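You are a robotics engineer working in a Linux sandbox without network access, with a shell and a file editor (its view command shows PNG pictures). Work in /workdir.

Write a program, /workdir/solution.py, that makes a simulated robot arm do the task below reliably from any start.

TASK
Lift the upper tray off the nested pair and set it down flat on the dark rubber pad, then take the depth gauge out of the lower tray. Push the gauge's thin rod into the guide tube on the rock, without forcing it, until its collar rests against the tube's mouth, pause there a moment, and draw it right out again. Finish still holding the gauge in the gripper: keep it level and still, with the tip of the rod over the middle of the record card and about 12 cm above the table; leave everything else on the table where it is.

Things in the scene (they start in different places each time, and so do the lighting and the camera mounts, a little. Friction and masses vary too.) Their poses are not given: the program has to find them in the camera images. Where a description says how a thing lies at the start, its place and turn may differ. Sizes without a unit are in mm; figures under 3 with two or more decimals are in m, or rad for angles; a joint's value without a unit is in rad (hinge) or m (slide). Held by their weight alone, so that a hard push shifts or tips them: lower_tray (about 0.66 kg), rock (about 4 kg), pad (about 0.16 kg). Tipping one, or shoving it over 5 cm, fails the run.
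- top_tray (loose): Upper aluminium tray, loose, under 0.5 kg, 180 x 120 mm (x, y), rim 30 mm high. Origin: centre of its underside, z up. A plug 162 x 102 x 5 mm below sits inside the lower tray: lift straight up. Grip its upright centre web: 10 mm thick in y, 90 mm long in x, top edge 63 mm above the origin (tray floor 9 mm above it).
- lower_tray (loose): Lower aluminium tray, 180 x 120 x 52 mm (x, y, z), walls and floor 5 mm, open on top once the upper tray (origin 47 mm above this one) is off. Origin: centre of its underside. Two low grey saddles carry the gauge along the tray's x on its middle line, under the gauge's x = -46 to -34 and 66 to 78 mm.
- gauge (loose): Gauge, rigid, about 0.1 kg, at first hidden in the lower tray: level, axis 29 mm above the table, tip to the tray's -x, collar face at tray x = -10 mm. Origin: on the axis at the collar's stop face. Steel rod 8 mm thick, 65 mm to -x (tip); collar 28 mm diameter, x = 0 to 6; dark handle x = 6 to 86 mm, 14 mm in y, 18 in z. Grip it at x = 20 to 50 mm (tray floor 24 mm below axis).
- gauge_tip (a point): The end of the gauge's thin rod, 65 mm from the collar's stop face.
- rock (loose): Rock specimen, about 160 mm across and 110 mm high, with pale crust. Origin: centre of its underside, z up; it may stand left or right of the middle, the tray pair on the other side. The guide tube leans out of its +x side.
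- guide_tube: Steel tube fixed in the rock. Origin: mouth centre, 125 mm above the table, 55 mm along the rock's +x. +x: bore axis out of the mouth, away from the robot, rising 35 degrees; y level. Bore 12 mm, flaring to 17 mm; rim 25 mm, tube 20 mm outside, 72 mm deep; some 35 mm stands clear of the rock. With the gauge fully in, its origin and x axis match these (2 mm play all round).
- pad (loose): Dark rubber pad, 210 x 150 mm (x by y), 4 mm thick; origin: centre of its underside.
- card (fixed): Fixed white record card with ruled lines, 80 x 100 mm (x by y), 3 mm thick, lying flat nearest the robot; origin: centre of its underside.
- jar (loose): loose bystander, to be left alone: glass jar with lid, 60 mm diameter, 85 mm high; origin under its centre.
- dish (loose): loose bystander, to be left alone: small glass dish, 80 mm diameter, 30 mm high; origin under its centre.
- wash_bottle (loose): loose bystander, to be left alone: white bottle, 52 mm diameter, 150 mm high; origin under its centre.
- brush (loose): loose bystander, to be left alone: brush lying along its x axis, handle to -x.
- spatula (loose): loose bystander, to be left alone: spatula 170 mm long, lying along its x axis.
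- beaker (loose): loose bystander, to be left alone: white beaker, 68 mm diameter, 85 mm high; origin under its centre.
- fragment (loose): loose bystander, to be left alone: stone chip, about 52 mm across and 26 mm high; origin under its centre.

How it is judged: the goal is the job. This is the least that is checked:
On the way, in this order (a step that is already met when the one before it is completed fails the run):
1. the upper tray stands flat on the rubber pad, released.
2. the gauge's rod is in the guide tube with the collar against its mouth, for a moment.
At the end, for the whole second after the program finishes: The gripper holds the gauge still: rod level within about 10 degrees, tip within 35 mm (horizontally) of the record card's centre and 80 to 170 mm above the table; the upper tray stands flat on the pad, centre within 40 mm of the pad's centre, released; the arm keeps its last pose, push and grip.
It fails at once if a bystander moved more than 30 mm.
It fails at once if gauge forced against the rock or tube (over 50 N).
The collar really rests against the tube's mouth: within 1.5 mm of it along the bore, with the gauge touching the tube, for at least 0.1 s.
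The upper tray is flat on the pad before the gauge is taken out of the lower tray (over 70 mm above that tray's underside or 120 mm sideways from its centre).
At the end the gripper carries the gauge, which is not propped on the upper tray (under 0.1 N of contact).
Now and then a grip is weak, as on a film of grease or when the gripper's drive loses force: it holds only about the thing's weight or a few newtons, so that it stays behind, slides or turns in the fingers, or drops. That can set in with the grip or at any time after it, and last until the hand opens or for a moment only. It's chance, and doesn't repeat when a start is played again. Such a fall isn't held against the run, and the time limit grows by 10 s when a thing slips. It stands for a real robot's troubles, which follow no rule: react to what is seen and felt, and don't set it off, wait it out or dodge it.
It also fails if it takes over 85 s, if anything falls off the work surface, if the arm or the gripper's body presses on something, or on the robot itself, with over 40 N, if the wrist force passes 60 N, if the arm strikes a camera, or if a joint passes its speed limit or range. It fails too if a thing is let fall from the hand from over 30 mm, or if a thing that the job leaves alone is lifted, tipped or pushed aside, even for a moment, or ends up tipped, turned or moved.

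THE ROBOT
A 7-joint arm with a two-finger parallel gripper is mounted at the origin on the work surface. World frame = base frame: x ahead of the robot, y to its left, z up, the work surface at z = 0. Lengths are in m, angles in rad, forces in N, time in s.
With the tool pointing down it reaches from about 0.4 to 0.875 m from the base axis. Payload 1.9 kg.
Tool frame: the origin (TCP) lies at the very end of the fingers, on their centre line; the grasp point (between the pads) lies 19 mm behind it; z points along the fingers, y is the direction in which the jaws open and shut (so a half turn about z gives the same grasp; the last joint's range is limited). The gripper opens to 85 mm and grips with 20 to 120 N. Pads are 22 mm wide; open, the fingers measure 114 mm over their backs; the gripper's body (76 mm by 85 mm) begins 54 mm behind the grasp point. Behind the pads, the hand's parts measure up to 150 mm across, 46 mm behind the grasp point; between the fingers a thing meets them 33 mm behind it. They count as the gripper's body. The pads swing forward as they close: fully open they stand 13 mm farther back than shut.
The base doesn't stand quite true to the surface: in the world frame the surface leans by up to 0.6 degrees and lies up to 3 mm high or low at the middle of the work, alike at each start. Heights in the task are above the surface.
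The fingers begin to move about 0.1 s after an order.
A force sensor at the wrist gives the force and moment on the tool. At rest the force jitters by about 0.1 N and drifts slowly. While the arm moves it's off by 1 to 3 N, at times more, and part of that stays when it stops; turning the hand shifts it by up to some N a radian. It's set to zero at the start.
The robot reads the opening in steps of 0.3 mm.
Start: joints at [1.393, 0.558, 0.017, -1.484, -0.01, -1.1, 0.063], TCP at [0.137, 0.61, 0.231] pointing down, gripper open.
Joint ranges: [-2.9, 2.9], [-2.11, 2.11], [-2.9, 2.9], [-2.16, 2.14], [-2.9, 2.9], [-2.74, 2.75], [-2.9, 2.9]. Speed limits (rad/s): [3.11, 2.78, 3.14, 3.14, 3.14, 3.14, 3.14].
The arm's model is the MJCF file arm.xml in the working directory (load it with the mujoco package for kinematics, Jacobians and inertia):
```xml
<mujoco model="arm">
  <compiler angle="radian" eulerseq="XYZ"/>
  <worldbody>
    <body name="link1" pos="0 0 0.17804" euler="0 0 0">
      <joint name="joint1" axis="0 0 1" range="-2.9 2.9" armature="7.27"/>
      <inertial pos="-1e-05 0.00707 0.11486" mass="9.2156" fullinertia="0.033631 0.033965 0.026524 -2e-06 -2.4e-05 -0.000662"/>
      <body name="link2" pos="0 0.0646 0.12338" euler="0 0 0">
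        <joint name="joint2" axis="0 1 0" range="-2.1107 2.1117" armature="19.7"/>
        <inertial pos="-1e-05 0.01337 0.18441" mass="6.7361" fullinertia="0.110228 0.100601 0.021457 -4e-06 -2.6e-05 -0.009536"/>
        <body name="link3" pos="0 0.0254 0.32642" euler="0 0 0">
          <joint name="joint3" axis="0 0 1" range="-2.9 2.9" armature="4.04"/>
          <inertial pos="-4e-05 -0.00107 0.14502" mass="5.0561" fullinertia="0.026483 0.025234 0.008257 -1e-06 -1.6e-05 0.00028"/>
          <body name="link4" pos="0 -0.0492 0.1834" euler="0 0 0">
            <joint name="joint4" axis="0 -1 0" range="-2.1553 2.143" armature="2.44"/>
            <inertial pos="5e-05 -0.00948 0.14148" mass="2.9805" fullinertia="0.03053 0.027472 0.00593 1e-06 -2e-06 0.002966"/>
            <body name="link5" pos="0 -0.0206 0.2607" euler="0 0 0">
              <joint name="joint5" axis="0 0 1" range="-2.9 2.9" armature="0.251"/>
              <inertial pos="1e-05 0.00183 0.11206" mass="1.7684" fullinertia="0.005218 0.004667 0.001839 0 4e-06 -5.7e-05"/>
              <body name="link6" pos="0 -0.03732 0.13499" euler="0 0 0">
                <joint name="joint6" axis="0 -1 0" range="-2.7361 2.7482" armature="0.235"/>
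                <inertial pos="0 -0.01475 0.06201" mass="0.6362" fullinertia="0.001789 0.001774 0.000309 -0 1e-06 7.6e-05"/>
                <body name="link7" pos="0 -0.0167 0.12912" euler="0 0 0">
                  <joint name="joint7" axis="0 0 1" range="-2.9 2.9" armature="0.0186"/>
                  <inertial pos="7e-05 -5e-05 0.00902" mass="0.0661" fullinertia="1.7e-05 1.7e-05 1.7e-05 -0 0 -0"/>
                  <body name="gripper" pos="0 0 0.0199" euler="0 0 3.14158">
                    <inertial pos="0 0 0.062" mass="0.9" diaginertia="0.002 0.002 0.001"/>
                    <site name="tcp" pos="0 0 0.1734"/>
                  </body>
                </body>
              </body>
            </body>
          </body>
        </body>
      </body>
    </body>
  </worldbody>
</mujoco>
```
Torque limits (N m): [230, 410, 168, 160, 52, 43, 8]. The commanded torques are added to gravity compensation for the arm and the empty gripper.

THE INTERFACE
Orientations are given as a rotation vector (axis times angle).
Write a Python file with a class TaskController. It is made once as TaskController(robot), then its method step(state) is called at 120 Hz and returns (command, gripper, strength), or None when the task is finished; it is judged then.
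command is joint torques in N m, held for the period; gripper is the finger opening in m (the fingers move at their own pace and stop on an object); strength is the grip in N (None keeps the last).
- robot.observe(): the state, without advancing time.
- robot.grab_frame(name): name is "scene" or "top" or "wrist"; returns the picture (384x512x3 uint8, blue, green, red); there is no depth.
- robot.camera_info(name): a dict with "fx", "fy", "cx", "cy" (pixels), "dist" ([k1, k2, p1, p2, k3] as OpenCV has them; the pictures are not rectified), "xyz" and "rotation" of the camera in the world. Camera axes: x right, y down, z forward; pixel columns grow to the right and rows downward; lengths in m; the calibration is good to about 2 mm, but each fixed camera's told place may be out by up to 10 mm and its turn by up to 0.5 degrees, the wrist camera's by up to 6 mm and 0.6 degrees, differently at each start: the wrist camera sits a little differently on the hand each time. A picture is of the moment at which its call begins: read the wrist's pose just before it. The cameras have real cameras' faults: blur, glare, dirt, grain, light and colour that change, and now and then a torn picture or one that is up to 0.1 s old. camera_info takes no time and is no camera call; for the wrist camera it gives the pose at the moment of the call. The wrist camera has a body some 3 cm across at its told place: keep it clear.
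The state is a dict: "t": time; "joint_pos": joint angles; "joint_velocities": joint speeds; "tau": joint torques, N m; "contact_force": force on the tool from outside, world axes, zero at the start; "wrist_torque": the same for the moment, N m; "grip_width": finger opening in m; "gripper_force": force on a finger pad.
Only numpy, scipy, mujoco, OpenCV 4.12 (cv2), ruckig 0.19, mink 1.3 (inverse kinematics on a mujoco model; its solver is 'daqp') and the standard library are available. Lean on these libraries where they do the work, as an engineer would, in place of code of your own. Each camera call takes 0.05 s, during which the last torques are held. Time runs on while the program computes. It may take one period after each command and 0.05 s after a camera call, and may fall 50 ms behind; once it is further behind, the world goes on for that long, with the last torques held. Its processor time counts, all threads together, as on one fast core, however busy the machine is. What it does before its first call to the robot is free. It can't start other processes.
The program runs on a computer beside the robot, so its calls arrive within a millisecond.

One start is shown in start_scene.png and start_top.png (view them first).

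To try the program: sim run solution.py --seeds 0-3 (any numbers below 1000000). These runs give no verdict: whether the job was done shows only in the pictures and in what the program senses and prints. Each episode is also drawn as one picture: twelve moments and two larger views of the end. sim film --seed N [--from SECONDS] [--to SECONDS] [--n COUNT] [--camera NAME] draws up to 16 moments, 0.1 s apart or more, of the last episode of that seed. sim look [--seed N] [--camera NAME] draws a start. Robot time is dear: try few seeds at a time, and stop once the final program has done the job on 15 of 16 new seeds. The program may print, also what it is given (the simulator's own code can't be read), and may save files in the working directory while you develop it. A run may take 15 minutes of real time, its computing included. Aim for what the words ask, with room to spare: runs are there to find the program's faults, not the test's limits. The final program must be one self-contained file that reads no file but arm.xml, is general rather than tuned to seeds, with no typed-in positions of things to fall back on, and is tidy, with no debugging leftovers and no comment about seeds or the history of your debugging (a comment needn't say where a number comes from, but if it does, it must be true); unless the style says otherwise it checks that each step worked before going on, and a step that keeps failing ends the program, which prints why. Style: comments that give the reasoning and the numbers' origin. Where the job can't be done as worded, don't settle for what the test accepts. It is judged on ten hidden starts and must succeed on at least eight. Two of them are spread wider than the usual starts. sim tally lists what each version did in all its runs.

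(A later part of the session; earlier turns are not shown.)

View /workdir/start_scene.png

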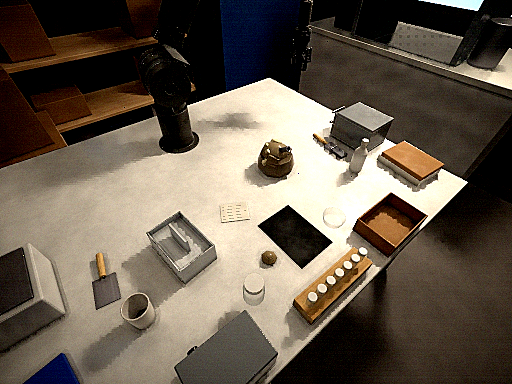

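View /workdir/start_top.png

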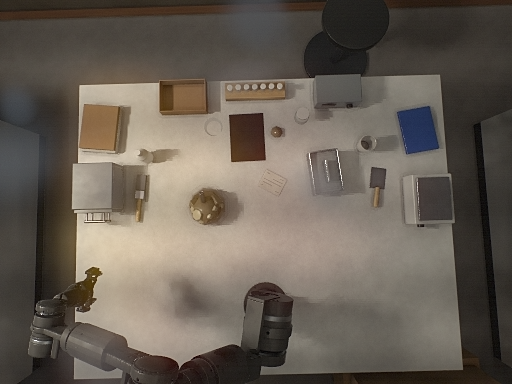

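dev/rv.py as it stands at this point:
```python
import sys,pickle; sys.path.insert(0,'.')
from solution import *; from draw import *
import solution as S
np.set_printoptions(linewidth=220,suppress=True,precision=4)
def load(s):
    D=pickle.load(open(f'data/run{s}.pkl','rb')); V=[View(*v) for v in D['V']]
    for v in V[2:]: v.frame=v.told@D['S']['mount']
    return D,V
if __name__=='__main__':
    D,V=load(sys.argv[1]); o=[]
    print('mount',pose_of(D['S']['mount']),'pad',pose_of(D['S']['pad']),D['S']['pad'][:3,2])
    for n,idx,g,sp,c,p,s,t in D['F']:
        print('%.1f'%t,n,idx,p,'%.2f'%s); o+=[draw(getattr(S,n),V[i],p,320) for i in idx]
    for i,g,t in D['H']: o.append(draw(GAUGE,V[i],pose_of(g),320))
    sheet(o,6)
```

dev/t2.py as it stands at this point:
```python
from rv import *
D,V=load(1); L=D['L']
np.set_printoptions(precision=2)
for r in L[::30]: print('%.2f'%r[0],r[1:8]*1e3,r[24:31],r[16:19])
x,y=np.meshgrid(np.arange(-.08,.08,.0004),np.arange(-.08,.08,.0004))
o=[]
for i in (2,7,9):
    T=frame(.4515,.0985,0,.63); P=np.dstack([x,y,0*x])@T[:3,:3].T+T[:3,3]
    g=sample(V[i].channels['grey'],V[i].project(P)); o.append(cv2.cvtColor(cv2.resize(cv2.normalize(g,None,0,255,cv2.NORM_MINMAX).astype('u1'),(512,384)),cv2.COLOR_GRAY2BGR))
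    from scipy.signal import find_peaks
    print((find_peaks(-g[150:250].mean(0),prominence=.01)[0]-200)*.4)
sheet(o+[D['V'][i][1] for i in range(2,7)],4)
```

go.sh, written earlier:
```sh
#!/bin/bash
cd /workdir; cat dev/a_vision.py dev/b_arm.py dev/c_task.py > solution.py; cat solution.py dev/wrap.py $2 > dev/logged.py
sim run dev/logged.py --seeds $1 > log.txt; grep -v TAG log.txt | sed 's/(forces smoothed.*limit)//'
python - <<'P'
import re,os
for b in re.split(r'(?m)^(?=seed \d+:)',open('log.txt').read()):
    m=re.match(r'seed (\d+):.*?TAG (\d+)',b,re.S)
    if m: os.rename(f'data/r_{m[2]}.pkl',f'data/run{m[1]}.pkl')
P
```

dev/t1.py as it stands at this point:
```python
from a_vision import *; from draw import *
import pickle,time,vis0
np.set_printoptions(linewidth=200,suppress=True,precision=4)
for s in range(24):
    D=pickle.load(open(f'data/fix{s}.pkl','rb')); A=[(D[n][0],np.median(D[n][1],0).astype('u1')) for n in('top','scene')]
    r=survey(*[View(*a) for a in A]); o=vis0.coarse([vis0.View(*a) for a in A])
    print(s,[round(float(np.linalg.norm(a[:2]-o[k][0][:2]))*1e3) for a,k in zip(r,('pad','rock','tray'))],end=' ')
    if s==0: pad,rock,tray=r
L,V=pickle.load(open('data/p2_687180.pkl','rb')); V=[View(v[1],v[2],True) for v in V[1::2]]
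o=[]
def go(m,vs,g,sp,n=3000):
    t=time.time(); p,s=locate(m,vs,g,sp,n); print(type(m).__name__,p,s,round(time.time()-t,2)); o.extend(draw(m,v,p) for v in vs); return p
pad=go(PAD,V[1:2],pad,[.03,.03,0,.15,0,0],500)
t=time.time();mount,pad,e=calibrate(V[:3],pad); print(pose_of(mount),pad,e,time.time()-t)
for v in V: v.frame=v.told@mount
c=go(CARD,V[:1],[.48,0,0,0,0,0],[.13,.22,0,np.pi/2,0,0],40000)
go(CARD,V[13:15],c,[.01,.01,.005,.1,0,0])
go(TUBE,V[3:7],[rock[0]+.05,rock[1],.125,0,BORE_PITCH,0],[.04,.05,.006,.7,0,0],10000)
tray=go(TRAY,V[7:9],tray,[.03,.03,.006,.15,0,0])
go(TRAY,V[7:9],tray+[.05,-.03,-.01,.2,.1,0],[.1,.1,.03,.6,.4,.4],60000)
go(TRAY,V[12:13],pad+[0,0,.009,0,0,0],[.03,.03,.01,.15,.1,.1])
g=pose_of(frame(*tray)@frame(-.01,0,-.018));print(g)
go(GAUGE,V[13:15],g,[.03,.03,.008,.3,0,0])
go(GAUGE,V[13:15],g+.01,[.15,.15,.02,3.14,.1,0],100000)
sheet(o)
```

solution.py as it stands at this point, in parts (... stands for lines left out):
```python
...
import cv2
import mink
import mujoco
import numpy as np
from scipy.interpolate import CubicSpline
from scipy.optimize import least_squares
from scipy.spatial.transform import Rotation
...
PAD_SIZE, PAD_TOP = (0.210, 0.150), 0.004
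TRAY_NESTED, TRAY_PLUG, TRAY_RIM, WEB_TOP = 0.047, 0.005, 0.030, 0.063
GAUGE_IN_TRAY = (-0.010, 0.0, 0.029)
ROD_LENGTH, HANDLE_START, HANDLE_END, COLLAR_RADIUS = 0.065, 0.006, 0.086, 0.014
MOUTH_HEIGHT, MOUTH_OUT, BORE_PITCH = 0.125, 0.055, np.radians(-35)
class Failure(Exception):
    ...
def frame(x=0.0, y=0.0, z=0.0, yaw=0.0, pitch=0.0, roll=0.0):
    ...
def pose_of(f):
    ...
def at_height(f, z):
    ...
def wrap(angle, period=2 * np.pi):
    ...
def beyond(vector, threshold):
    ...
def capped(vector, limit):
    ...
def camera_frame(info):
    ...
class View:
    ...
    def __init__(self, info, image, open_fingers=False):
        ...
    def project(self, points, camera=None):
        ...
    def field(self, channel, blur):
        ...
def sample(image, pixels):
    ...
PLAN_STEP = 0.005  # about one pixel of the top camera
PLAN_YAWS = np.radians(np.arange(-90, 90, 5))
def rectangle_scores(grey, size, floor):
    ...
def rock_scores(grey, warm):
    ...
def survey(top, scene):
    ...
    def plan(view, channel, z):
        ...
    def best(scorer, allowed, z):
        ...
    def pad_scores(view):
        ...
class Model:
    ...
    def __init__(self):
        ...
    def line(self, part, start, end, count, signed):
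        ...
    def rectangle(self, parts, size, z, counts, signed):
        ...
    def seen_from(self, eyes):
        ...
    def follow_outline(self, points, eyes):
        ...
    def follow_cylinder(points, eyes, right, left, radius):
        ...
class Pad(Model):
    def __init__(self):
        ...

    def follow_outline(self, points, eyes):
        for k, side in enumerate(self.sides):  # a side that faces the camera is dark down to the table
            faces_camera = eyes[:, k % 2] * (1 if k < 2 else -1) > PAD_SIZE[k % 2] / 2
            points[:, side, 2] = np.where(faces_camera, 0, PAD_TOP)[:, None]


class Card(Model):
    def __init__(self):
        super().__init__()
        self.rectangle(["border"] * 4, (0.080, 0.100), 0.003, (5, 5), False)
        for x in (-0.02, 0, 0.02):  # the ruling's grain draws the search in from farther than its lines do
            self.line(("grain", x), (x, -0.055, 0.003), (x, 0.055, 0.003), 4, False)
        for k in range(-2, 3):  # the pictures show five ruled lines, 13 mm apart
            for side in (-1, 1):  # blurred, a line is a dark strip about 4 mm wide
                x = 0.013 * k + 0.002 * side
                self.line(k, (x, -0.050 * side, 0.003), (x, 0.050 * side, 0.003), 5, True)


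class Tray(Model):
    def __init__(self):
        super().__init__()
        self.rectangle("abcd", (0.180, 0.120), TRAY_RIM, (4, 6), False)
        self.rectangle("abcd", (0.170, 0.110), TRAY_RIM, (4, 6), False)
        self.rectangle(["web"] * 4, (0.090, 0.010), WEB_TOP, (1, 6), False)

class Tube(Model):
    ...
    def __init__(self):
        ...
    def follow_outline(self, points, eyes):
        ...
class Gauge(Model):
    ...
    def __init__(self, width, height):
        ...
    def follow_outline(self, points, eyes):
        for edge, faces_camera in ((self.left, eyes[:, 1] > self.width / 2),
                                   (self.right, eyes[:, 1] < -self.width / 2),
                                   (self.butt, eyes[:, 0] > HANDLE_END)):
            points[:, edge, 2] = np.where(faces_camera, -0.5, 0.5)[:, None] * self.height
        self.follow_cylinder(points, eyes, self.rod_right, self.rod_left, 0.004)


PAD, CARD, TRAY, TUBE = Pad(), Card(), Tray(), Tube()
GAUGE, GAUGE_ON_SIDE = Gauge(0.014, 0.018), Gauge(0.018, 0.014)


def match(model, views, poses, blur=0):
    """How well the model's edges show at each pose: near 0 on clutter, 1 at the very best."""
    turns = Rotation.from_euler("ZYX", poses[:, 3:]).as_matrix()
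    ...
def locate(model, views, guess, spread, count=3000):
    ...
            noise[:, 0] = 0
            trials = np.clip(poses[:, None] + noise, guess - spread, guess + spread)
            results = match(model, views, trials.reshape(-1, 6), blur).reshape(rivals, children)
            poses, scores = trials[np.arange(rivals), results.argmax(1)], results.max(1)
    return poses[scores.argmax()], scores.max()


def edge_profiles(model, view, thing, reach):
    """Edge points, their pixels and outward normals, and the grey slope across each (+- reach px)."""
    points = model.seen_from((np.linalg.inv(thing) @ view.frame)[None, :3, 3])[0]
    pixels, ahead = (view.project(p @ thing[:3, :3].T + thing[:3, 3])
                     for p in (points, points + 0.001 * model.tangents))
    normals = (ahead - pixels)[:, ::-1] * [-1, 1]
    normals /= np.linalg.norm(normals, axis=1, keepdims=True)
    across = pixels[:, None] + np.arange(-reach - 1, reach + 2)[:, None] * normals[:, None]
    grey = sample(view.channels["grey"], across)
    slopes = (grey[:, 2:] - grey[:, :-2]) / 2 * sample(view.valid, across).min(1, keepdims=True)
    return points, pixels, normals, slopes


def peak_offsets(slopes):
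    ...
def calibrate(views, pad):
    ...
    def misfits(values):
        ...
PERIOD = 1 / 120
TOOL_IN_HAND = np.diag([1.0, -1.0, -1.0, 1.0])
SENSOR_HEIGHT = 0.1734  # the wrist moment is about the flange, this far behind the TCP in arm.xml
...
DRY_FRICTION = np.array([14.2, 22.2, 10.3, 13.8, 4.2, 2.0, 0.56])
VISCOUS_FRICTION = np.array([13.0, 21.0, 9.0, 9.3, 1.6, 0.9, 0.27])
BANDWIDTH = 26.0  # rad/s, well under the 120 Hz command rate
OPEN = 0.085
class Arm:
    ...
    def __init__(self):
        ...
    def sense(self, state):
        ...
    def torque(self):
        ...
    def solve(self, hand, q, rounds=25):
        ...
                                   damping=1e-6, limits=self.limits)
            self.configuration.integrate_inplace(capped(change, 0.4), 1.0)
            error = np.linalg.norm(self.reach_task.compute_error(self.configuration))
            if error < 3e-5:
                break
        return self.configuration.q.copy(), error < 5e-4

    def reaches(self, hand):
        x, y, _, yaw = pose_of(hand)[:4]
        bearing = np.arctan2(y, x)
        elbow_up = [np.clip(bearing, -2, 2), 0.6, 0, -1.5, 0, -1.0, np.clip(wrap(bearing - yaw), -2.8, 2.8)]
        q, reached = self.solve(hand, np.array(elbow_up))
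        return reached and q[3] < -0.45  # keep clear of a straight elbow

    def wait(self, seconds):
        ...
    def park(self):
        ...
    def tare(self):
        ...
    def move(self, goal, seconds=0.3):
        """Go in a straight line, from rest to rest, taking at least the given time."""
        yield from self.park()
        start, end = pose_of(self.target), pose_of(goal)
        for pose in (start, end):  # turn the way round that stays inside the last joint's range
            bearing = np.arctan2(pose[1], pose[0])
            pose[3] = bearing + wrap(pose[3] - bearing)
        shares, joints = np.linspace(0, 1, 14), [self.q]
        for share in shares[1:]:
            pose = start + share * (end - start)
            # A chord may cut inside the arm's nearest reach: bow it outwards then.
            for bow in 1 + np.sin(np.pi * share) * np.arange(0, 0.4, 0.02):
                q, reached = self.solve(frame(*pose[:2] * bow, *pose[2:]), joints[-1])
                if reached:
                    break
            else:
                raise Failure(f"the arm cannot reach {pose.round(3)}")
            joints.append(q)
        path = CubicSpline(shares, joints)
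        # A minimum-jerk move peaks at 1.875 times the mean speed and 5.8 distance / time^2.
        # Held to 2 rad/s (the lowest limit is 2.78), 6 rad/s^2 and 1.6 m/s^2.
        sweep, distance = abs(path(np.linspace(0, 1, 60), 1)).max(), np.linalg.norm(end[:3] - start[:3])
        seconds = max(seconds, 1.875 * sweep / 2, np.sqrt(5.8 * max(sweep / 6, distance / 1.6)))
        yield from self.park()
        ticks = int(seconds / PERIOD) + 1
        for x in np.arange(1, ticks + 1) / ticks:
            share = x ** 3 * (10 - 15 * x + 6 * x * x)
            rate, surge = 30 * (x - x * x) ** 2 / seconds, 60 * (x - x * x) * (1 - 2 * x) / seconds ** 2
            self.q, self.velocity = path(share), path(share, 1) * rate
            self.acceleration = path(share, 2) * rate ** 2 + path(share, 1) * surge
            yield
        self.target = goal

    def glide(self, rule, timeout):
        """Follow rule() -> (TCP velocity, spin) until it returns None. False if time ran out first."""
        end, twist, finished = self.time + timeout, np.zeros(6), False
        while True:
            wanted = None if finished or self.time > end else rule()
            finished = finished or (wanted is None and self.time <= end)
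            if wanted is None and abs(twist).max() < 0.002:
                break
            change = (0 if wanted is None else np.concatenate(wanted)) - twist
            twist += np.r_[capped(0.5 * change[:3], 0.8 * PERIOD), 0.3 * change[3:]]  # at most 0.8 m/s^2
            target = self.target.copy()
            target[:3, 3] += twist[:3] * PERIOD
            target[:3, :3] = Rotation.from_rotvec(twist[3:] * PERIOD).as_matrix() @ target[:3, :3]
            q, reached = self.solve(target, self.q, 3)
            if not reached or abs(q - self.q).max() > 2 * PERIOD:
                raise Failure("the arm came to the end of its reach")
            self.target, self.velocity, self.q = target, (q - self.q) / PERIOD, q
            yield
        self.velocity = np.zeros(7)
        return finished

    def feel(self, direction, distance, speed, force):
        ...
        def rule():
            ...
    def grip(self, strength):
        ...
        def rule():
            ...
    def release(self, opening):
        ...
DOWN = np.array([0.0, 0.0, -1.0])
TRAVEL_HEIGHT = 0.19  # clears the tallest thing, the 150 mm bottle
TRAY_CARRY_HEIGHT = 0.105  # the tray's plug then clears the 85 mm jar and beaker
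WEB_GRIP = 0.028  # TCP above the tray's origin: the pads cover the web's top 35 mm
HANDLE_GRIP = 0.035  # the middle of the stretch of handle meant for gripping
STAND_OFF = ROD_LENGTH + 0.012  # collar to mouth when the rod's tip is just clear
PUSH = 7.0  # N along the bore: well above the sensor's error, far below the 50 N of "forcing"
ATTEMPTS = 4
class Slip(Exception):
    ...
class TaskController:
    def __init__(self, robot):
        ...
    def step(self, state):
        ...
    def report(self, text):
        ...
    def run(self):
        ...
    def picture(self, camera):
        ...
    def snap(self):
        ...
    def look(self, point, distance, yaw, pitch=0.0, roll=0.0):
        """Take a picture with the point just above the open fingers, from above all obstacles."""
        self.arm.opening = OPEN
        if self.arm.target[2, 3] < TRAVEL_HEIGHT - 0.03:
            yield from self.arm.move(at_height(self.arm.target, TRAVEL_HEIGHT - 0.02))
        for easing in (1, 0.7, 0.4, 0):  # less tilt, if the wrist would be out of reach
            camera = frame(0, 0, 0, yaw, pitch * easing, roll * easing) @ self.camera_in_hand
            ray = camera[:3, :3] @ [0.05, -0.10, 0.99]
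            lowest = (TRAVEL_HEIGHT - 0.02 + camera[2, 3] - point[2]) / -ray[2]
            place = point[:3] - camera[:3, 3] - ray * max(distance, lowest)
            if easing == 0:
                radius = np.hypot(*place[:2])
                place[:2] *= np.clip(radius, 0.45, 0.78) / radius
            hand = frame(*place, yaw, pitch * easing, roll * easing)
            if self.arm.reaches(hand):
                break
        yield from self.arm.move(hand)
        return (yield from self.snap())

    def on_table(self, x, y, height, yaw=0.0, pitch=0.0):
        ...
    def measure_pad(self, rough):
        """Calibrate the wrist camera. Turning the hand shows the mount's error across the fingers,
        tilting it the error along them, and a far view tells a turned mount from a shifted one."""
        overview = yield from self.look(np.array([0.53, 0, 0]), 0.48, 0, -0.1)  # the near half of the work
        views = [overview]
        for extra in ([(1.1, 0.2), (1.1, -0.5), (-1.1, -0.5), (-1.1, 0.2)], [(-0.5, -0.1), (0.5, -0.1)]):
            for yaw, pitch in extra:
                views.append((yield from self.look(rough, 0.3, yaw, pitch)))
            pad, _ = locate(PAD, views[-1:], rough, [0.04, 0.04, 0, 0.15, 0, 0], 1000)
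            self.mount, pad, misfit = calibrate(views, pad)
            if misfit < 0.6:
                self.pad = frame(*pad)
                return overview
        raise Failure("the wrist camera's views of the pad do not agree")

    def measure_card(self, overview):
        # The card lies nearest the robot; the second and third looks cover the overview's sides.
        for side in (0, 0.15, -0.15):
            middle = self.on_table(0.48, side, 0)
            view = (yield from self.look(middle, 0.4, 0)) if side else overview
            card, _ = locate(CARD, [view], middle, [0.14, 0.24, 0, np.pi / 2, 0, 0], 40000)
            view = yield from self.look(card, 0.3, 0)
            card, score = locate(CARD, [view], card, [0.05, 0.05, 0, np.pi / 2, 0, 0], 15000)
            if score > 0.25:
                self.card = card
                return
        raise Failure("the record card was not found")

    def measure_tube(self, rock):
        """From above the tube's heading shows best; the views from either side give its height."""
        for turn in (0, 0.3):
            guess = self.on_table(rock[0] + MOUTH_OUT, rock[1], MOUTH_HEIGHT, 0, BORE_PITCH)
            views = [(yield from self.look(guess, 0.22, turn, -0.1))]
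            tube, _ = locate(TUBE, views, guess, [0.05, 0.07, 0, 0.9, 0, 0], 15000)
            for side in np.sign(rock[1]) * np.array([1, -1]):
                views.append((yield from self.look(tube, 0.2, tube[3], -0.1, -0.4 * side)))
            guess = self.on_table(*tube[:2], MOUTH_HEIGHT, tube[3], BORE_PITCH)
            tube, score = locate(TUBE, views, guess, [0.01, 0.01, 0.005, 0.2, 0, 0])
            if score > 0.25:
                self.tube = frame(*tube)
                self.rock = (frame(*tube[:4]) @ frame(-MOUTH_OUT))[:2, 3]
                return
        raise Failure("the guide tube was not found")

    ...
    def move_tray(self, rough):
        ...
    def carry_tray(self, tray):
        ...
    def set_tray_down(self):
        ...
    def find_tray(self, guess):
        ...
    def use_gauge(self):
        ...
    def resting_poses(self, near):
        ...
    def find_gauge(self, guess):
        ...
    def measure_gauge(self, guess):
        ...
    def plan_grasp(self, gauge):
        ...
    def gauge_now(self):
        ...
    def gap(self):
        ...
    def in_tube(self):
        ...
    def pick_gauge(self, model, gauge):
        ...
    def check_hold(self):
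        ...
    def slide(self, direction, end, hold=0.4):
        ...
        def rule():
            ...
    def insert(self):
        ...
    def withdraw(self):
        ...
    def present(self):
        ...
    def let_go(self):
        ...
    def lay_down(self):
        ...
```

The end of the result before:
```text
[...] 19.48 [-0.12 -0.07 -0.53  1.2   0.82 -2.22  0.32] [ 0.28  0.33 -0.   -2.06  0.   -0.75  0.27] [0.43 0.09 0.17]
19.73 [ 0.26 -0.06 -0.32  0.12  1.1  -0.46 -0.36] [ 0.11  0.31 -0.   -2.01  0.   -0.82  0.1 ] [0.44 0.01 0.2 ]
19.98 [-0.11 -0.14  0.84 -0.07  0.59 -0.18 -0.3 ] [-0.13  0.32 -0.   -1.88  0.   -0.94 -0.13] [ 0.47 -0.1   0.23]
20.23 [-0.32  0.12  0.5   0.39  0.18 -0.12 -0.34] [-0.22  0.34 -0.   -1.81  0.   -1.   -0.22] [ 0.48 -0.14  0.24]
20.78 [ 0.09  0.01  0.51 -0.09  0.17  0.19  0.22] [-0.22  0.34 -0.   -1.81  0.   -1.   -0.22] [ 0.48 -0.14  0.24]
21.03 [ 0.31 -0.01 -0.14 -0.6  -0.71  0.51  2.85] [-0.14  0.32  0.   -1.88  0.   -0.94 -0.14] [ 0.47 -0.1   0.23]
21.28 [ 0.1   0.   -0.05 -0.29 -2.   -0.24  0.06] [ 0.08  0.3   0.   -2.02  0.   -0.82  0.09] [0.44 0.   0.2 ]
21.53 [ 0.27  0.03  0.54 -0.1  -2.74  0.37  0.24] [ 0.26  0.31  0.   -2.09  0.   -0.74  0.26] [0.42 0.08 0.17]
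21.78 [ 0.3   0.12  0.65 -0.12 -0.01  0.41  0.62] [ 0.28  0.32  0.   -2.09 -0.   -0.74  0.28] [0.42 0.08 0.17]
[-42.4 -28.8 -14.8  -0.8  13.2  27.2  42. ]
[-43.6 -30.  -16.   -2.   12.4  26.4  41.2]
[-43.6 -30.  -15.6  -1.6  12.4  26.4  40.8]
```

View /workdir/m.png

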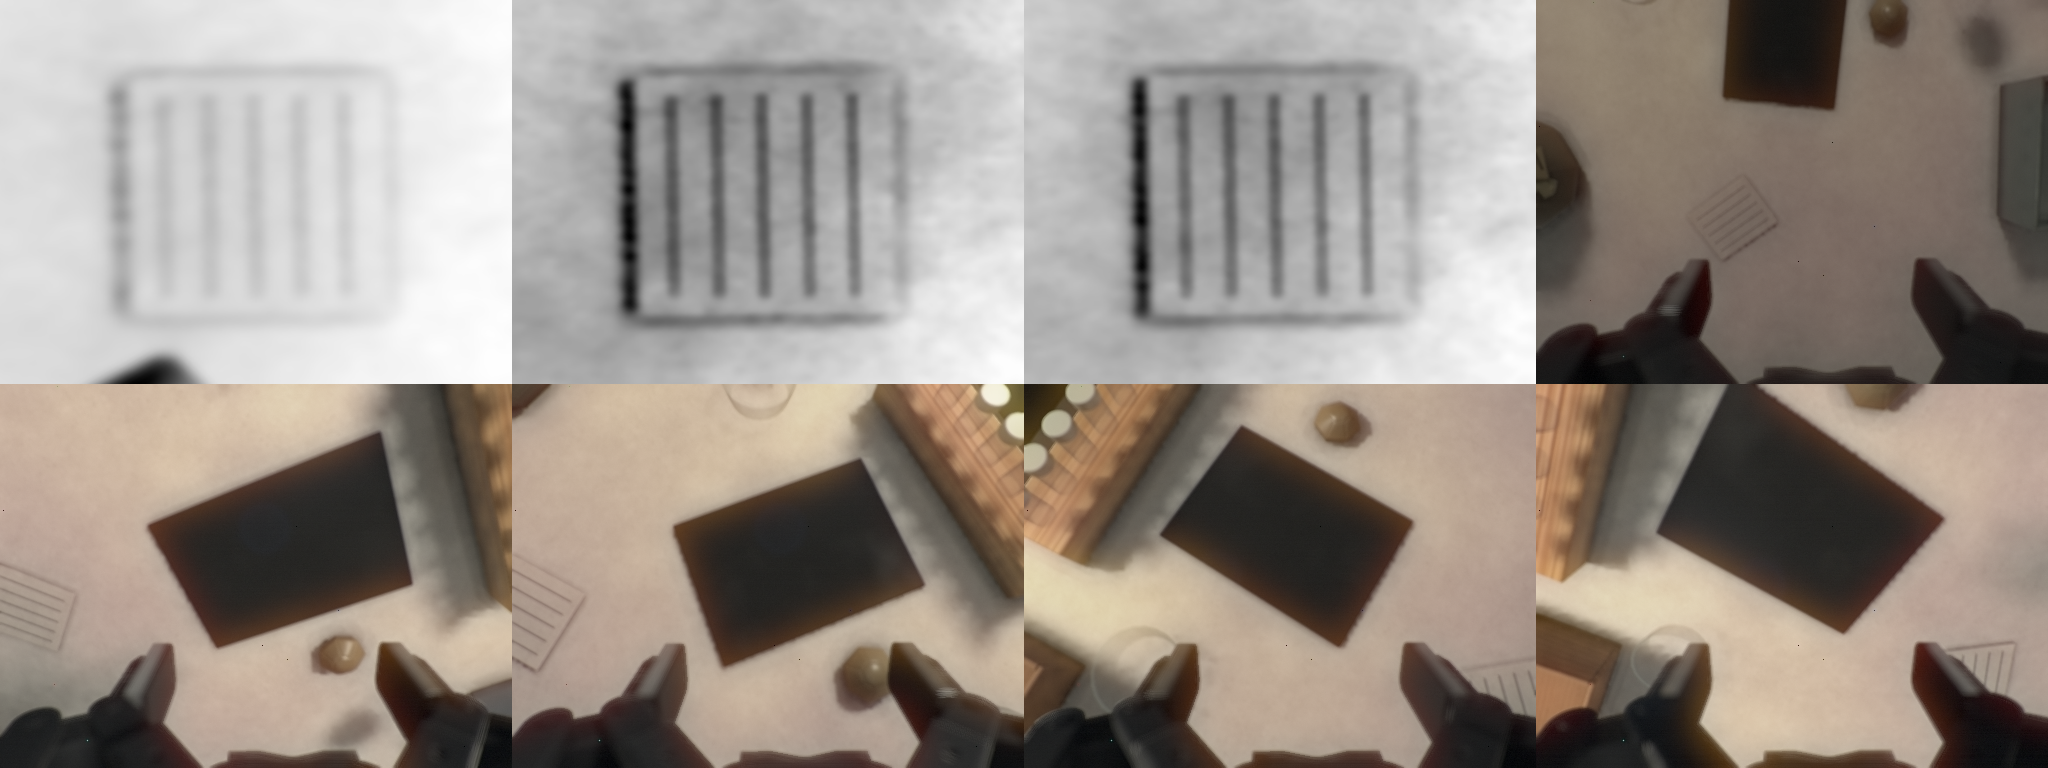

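```bash
cd /workdir; cat > dev/ed.py <<'E'
def rep(f,a,b):
    f='/workdir/dev/'+f; s=open(f).read(); assert s.count(a)==1,(s.count(a),a); open(f,'w').write(s.replace(a,b))
def between(f,a,z,b):
    f='/workdir/dev/'+f; s=open(f).read(); assert s.count(a)==1,(s.count(a),a); i=s.index(a); j=s.index(z,i+1) if z else len(s); open(f,'w').write(s[:i]+b+s[j:])
A,B,C='a_vision.py','b_arm.py','c_task.py'
E
cd dev; python - <<'E'
from ed import *
between(A,'class Card(Model)','class Tray(Model)','')
rep(A,'PAD, CARD, TRAY, TUBE = Pad(), Card(), Tray(), Tube()','PAD, TRAY, TUBE = Pad(), Tray(), Tube()')
rep(A,'def edge_profiles(','''def locate_card(view, table):
    """The card's centre within 0.2 by 0.3 m of the table frame's origin, and its correlation.

    White on white, it is known by its ruling. Measured in wrist pictures: five lines 14 mm apart and
    84 mm long, and a thin shadow about 2 mm outside its border.
    """
    step = 0.0015

    def thin_lines(image):
        return cv2.GaussianBlur(image, (0, 0), 0.8) - cv2.GaussianBlur(image, (0, 0), 2.0)

    x, y = np.meshgrid(np.arange(-0.22, 0.22, step), np.arange(-0.32, 0.32, step))
    points = np.dstack([x, y, np.full_like(x, 0.003)]) @ table[:3, :3].T + table[:3, 3]
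    pixels = view.project(points)
    plan = np.tanh(thin_lines(sample(view.channels["grey"], pixels)) / 0.008) * sample(view.valid, pixels)
    dy, dx = np.mgrid[-46:47, -46:47] * step
    best_score, best_point = -1.0, None
    for yaw in np.radians(np.arange(-90, 90, 4)):
        u, v = abs(dx * np.cos(yaw) + dy * np.sin(yaw)), abs(dy * np.cos(yaw) - dx * np.sin(yaw))
        outside = np.maximum(u - 0.042, v - 0.052)
        ink = np.exp(-(wrap(u, 0.014) / 0.002) ** 2) * (u < 0.035) * (v < 0.042) + np.exp(-(outside / 0.002) ** 2)
        scores = cv2.matchTemplate(plan, thin_lines(-np.float32(ink)), cv2.TM_CCORR_NORMED)
        _, score, _, (i, j) = cv2.minMaxLoc(scores)
        if score > best_score:
            best_score, best_point = score, points[j + 46, i + 46]
    return best_point, best_score


def edge_profiles(''')
between(C,'    def measure_card','    def measure_tube','''    def measure_card(self, overview):
        """The card lies nearest the robot. If the overview leaves doubt, look closer on each side."""
        fits = []
        for side in (0, 0.12, -0.12):
            middle = self.on_table(0.48, side, 0)
            view = (yield from self.look(middle, 0.38, 0)) if side else overview
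            fits.append(locate_card(view, frame(*middle)))
            self.card, score = max(fits, key=lambda fit: fit[1])
            if score > 0.45:
                return
        if score < 0.3:
            raise Failure("the record card was not found")

''')
rep(C,'[(1.1, 0.2), (1.1, -0.5), (-1.1, -0.5), (-1.1, 0.2)]','[(1.3, -0.45), (0, 0.25), (-1.3, -0.45)]')
rep(C,'np.array([0.53, 0, 0]), 0.48','np.array([0.51, 0, 0]), 0.5')
rep(C,'''        yield from self.arm.move(hand)
''','''        yield from self.arm.swing(hand)
''')
rep(C,'[0.05, -0.10, 0.99]','[0.05, -0.07, 0.99]')
between(B,'    def reaches(','    def wait(','''    def posture(self, hand):
        """The elbow-up joint angles for a hand frame, or None if it is out of comfortable reach."""
        x, y, _, yaw = pose_of(hand)[:4]
        bearing = np.arctan2(y, x)
        elbow_up = [np.clip(bearing, -2, 2), 0.6, 0, -1.5, 0, -1.0, np.clip(wrap(bearing - yaw), -2.8, 2.8)]
        q, reached = self.solve(hand, np.array(elbow_up))
        return q if reached and q[3] < -0.45 and q[5] < -0.15 else None  # elbow and wrist never straight

    def reaches(self, hand):
        return self.posture(hand) is not None

''')
between(B,'        path = CubicSpline(shares, joints)','    def glide(','''        yield from self.follow(joints, goal, seconds)

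    def swing(self, goal):
        """Go straight in joint space, which is quicker, unless the hand would dip on the way."""
        yield from self.park()
        q, heights = self.posture(goal), []
        if q is not None:
            for joints in np.linspace(self.q, q, 12):
                self.configuration.update(joints)
                heights.append(self.configuration.data.site_xpos[0, 2])
        if heights and min(heights) > min(heights[0], heights[-1]) - 0.012:
            yield from self.follow([self.q, q], goal, 0.3)
        else:
            yield from self.move(goal)

    def follow(self, joints, goal, seconds):
        # Knots are spaced by joint travel, so that only the awkward part of a path is slow.
        travel = np.r_[0, np.cumsum(np.linalg.norm(np.diff(joints, axis=0), axis=1) + 1e-4)]
        path = CubicSpline(travel / travel[-1], joints)
        # A minimum-jerk move peaks at 1.875 times the mean speed and 5.8 distance / time^2.
        # Held to 2.2 rad/s (the lowest limit is 2.78), 7 rad/s^2 and 1.8 m/s^2.
        sweep = abs(path(np.linspace(0, 1, 60), 1)).max()
        distance = np.linalg.norm((goal - self.target)[:3, 3])
        seconds = max(seconds, 1.875 * sweep / 2.2, np.sqrt(5.8 * max(sweep / 7, distance / 1.8)))
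        yield from self.park()
        ticks = int(seconds / PERIOD) + 1
        for x in np.arange(1, ticks + 1) / ticks:
            share = x ** 3 * (10 - 15 * x + 6 * x * x)
            rate, surge = 30 * (x - x * x) ** 2 / seconds, 60 * (x - x * x) * (1 - 2 * x) / seconds ** 2
            self.q, self.velocity = path(share), path(share, 1) * rate
            self.acceleration = path(share, 2) * rate ** 2 + path(share, 1) * surge
            yield
        self.target = goal

''')
E
cat >> wrap.py <<'E'
_lc=locate_card
def locate_card(v,t):
    r=_lc(v,t); print('card',r); return r
E
cd ..; cat dev/a_vision.py dev/b_arm.py dev/c_task.py > solution.py; cat > dev/t2.py <<'E'
from rv import *
import time
D,V=load(1)
for i in range(2,12): t=time.time();print(i,locate_card(V[i],frame(.48,0,-.003)),time.time()-t)
L,V=pickle.load(open('data/p2_687180.pkl','rb')); V=[View(v[1],v[2],True) for v in V[1::2]]
for v in V: print(locate_card(v,frame(.48,0,-.003)))
E
python dev/t2.py; bash dev/go.sh 1; python dev/rv.py 1
```

View /workdir/m.png

```text
2 (array([0.4505, 0.1   , 0.    ]), 0.7244173884391785) 0.09150433540344238
3 (array([0.4595, 0.1075, 0.    ]), 0.49268946051597595) 0.0826730728149414
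4 (array([0.449 , 0.1015, 0.    ]), 0.4894010126590729) 0.09138941764831543
5 (array([0.5675, 0.0325, 0.    ]), 0.18905535340309143) 0.08739995956420898
6 (array([0.566, 0.019, 0.   ]), 0.16593512892723083) 0.08704638481140137
7 (array([0.449 , 0.0985, 0.    ]), 0.7622260451316833) 0.08703041076660156
8 (array([0.449 , 0.0985, 0.    ]), 0.7719560861587524) 0.0897676944732666
9 (array([0.449 , 0.0985, 0.    ]), 0.7584533095359802) 0.0883646011352539
10 (array([0.4505, 0.1   , 0.    ]), 0.773068904876709) 0.08939599990844727
11 (array([0.449 , 0.0985, 0.    ]), 0.7508638501167297) 0.09784197807312012
(array([0.4265, 0.142 , 0.    ]), 0.5745687484741211)
(array([0.428, 0.133, 0.   ]), 0.549317479133606)
(array([0.4295, 0.142 , 0.    ]), 0.42777130007743835)
(array([ 0.395, -0.176,  0.   ]), 0.13925033807754517)
(array([0.602 , 0.0625, 0.    ]), 0.19595858454704285)
(array([ 0.395, -0.17 ,  0.   ]), 0.1466720849275589)
(array([ 0.6305, -0.0245,  0.    ]), 0.19162465631961823)
(array([0.4295, 0.1345, 0.    ]), 0.5834401249885559)
(array([0.4295, 0.1405, 0.    ]), 0.737173855304718)
(array([0.428, 0.139, 0.   ]), 0.3388949930667877)
(array([0.395 , 0.1135, 0.    ]), 0.3671068847179413)
(array([0.6155, 0.0625, 0.    ]), 0.1368853747844696)
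(array([0.425 , 0.1375, 0.    ]), 0.39531078934669495)
(array([0.4295, 0.1405, 0.    ]), 0.686826229095459)
(array([0.4295, 0.139 , 0.    ]), 0.6659529209136963)
seed 1: ran (54.96 s, 3.51 s of it while the program computed)
  peaks : {'wrist_N': 26.1, 'joint_speed': 0.69}
  printed:
    card (array([ 0.4505,  0.0985, -0.0011]), 0.7384489178657532)
     17.6 s  the tray did not come up with the hand
     24.0 s  the tray is not on the pad: gripping it again
     27.9 s  the tray did not come up with the hand
     33.0 s  the tray is not on the pad: gripping it again
     36.8 s  the tray did not come up with the hand
     42.9 s  the tray is not on the pad: gripping it again
     46.7 s  the tray did not come up with the hand
     53.1 s  the tray is not on the pad: gripping it again
     53.1 s  giving up: the upper tray could not be set on the pad
seed 1 drawn, picture: /workdir/pics/film_29_1.png
1 run
mount [ 0.0041 -0.0002  0.0014  0.0053  0.0019  0.0074] pad [ 0.7115  0.0235 -0.0038 -0.0966 -0.0017  0.0031] [-0.002  -0.0029  1.    ]
7.8 PAD [5] [ 0.7149  0.0287  0.     -0.0899  0.      0.    ] 0.83
9.2 TUBE [6] [ 0.5741  0.3759  0.122   0.0163 -0.6128  0.0036] 0.60
11.4 TUBE [6, 7, 8] [ 0.5737  0.3762  0.1237  0.0044 -0.6129  0.0035] 0.56
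14.1 TRAY [9, 10] [ 0.5484 -0.3292  0.0439  0.084  -0.0022  0.0027] 0.58
17.6 TRAY [11] [ 0.5494 -0.33    0.0947  0.0843 -0.0019  0.003 ] 0.30
20.6 TRAY [12] [ 0.5514 -0.3388  0.0058  0.0918 -0.0022  0.0027] 0.46
21.6 TRAY [13] [ 0.5479 -0.3298  0.042   0.0792  0.056  -0.0055] 0.68
24.0 TRAY [13, 14, 15] [ 0.5479 -0.3302  0.0442  0.0863  0.0147 -0.0421] 0.62
27.9 TRAY [16] [ 0.5469 -0.3307  0.0473  0.0869  0.015  -0.0425] 0.41
29.7 TRAY [17] [ 0.5485 -0.3405  0.0055  0.101  -0.0022  0.0027] 0.46
30.6 TRAY [18] [ 0.5476 -0.3315  0.042   0.0836  0.0493 -0.0173] 0.70
33.0 TRAY [18, 19, 20] [ 0.5474 -0.3325  0.0434  0.0864  0.0395 -0.0592] 0.63
36.8 TRAY [21] [ 0.5477 -0.3356  0.0814  0.0869  0.04   -0.0598] 0.32
39.6 TRAY [22] [ 0.5481 -0.3398  0.0058  0.0764 -0.0022  0.0027] 0.46
40.5 TRAY [23] [ 0.547  -0.3305  0.0433  0.064   0.0844 -0.0091] 0.68
42.9 TRAY [23, 24, 25] [ 0.5474 -0.3311  0.0444  0.0676  0.0216 -0.037 ] 0.62
46.7 TRAY [26] [ 0.5472 -0.3321  0.0944  0.068   0.0221 -0.0372] 0.30
49.8 TRAY [27] [ 0.5492 -0.3428  0.0058  0.0729 -0.0022  0.0028] 0.46
50.8 TRAY [28] [ 0.5478 -0.3351  0.0442  0.0687  0.0335 -0.081 ] 0.68
53.1 TRAY [28, 29, 30] [ 0.5479 -0.334   0.0474  0.0794 -0.001  -0.0802] 0.63
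```

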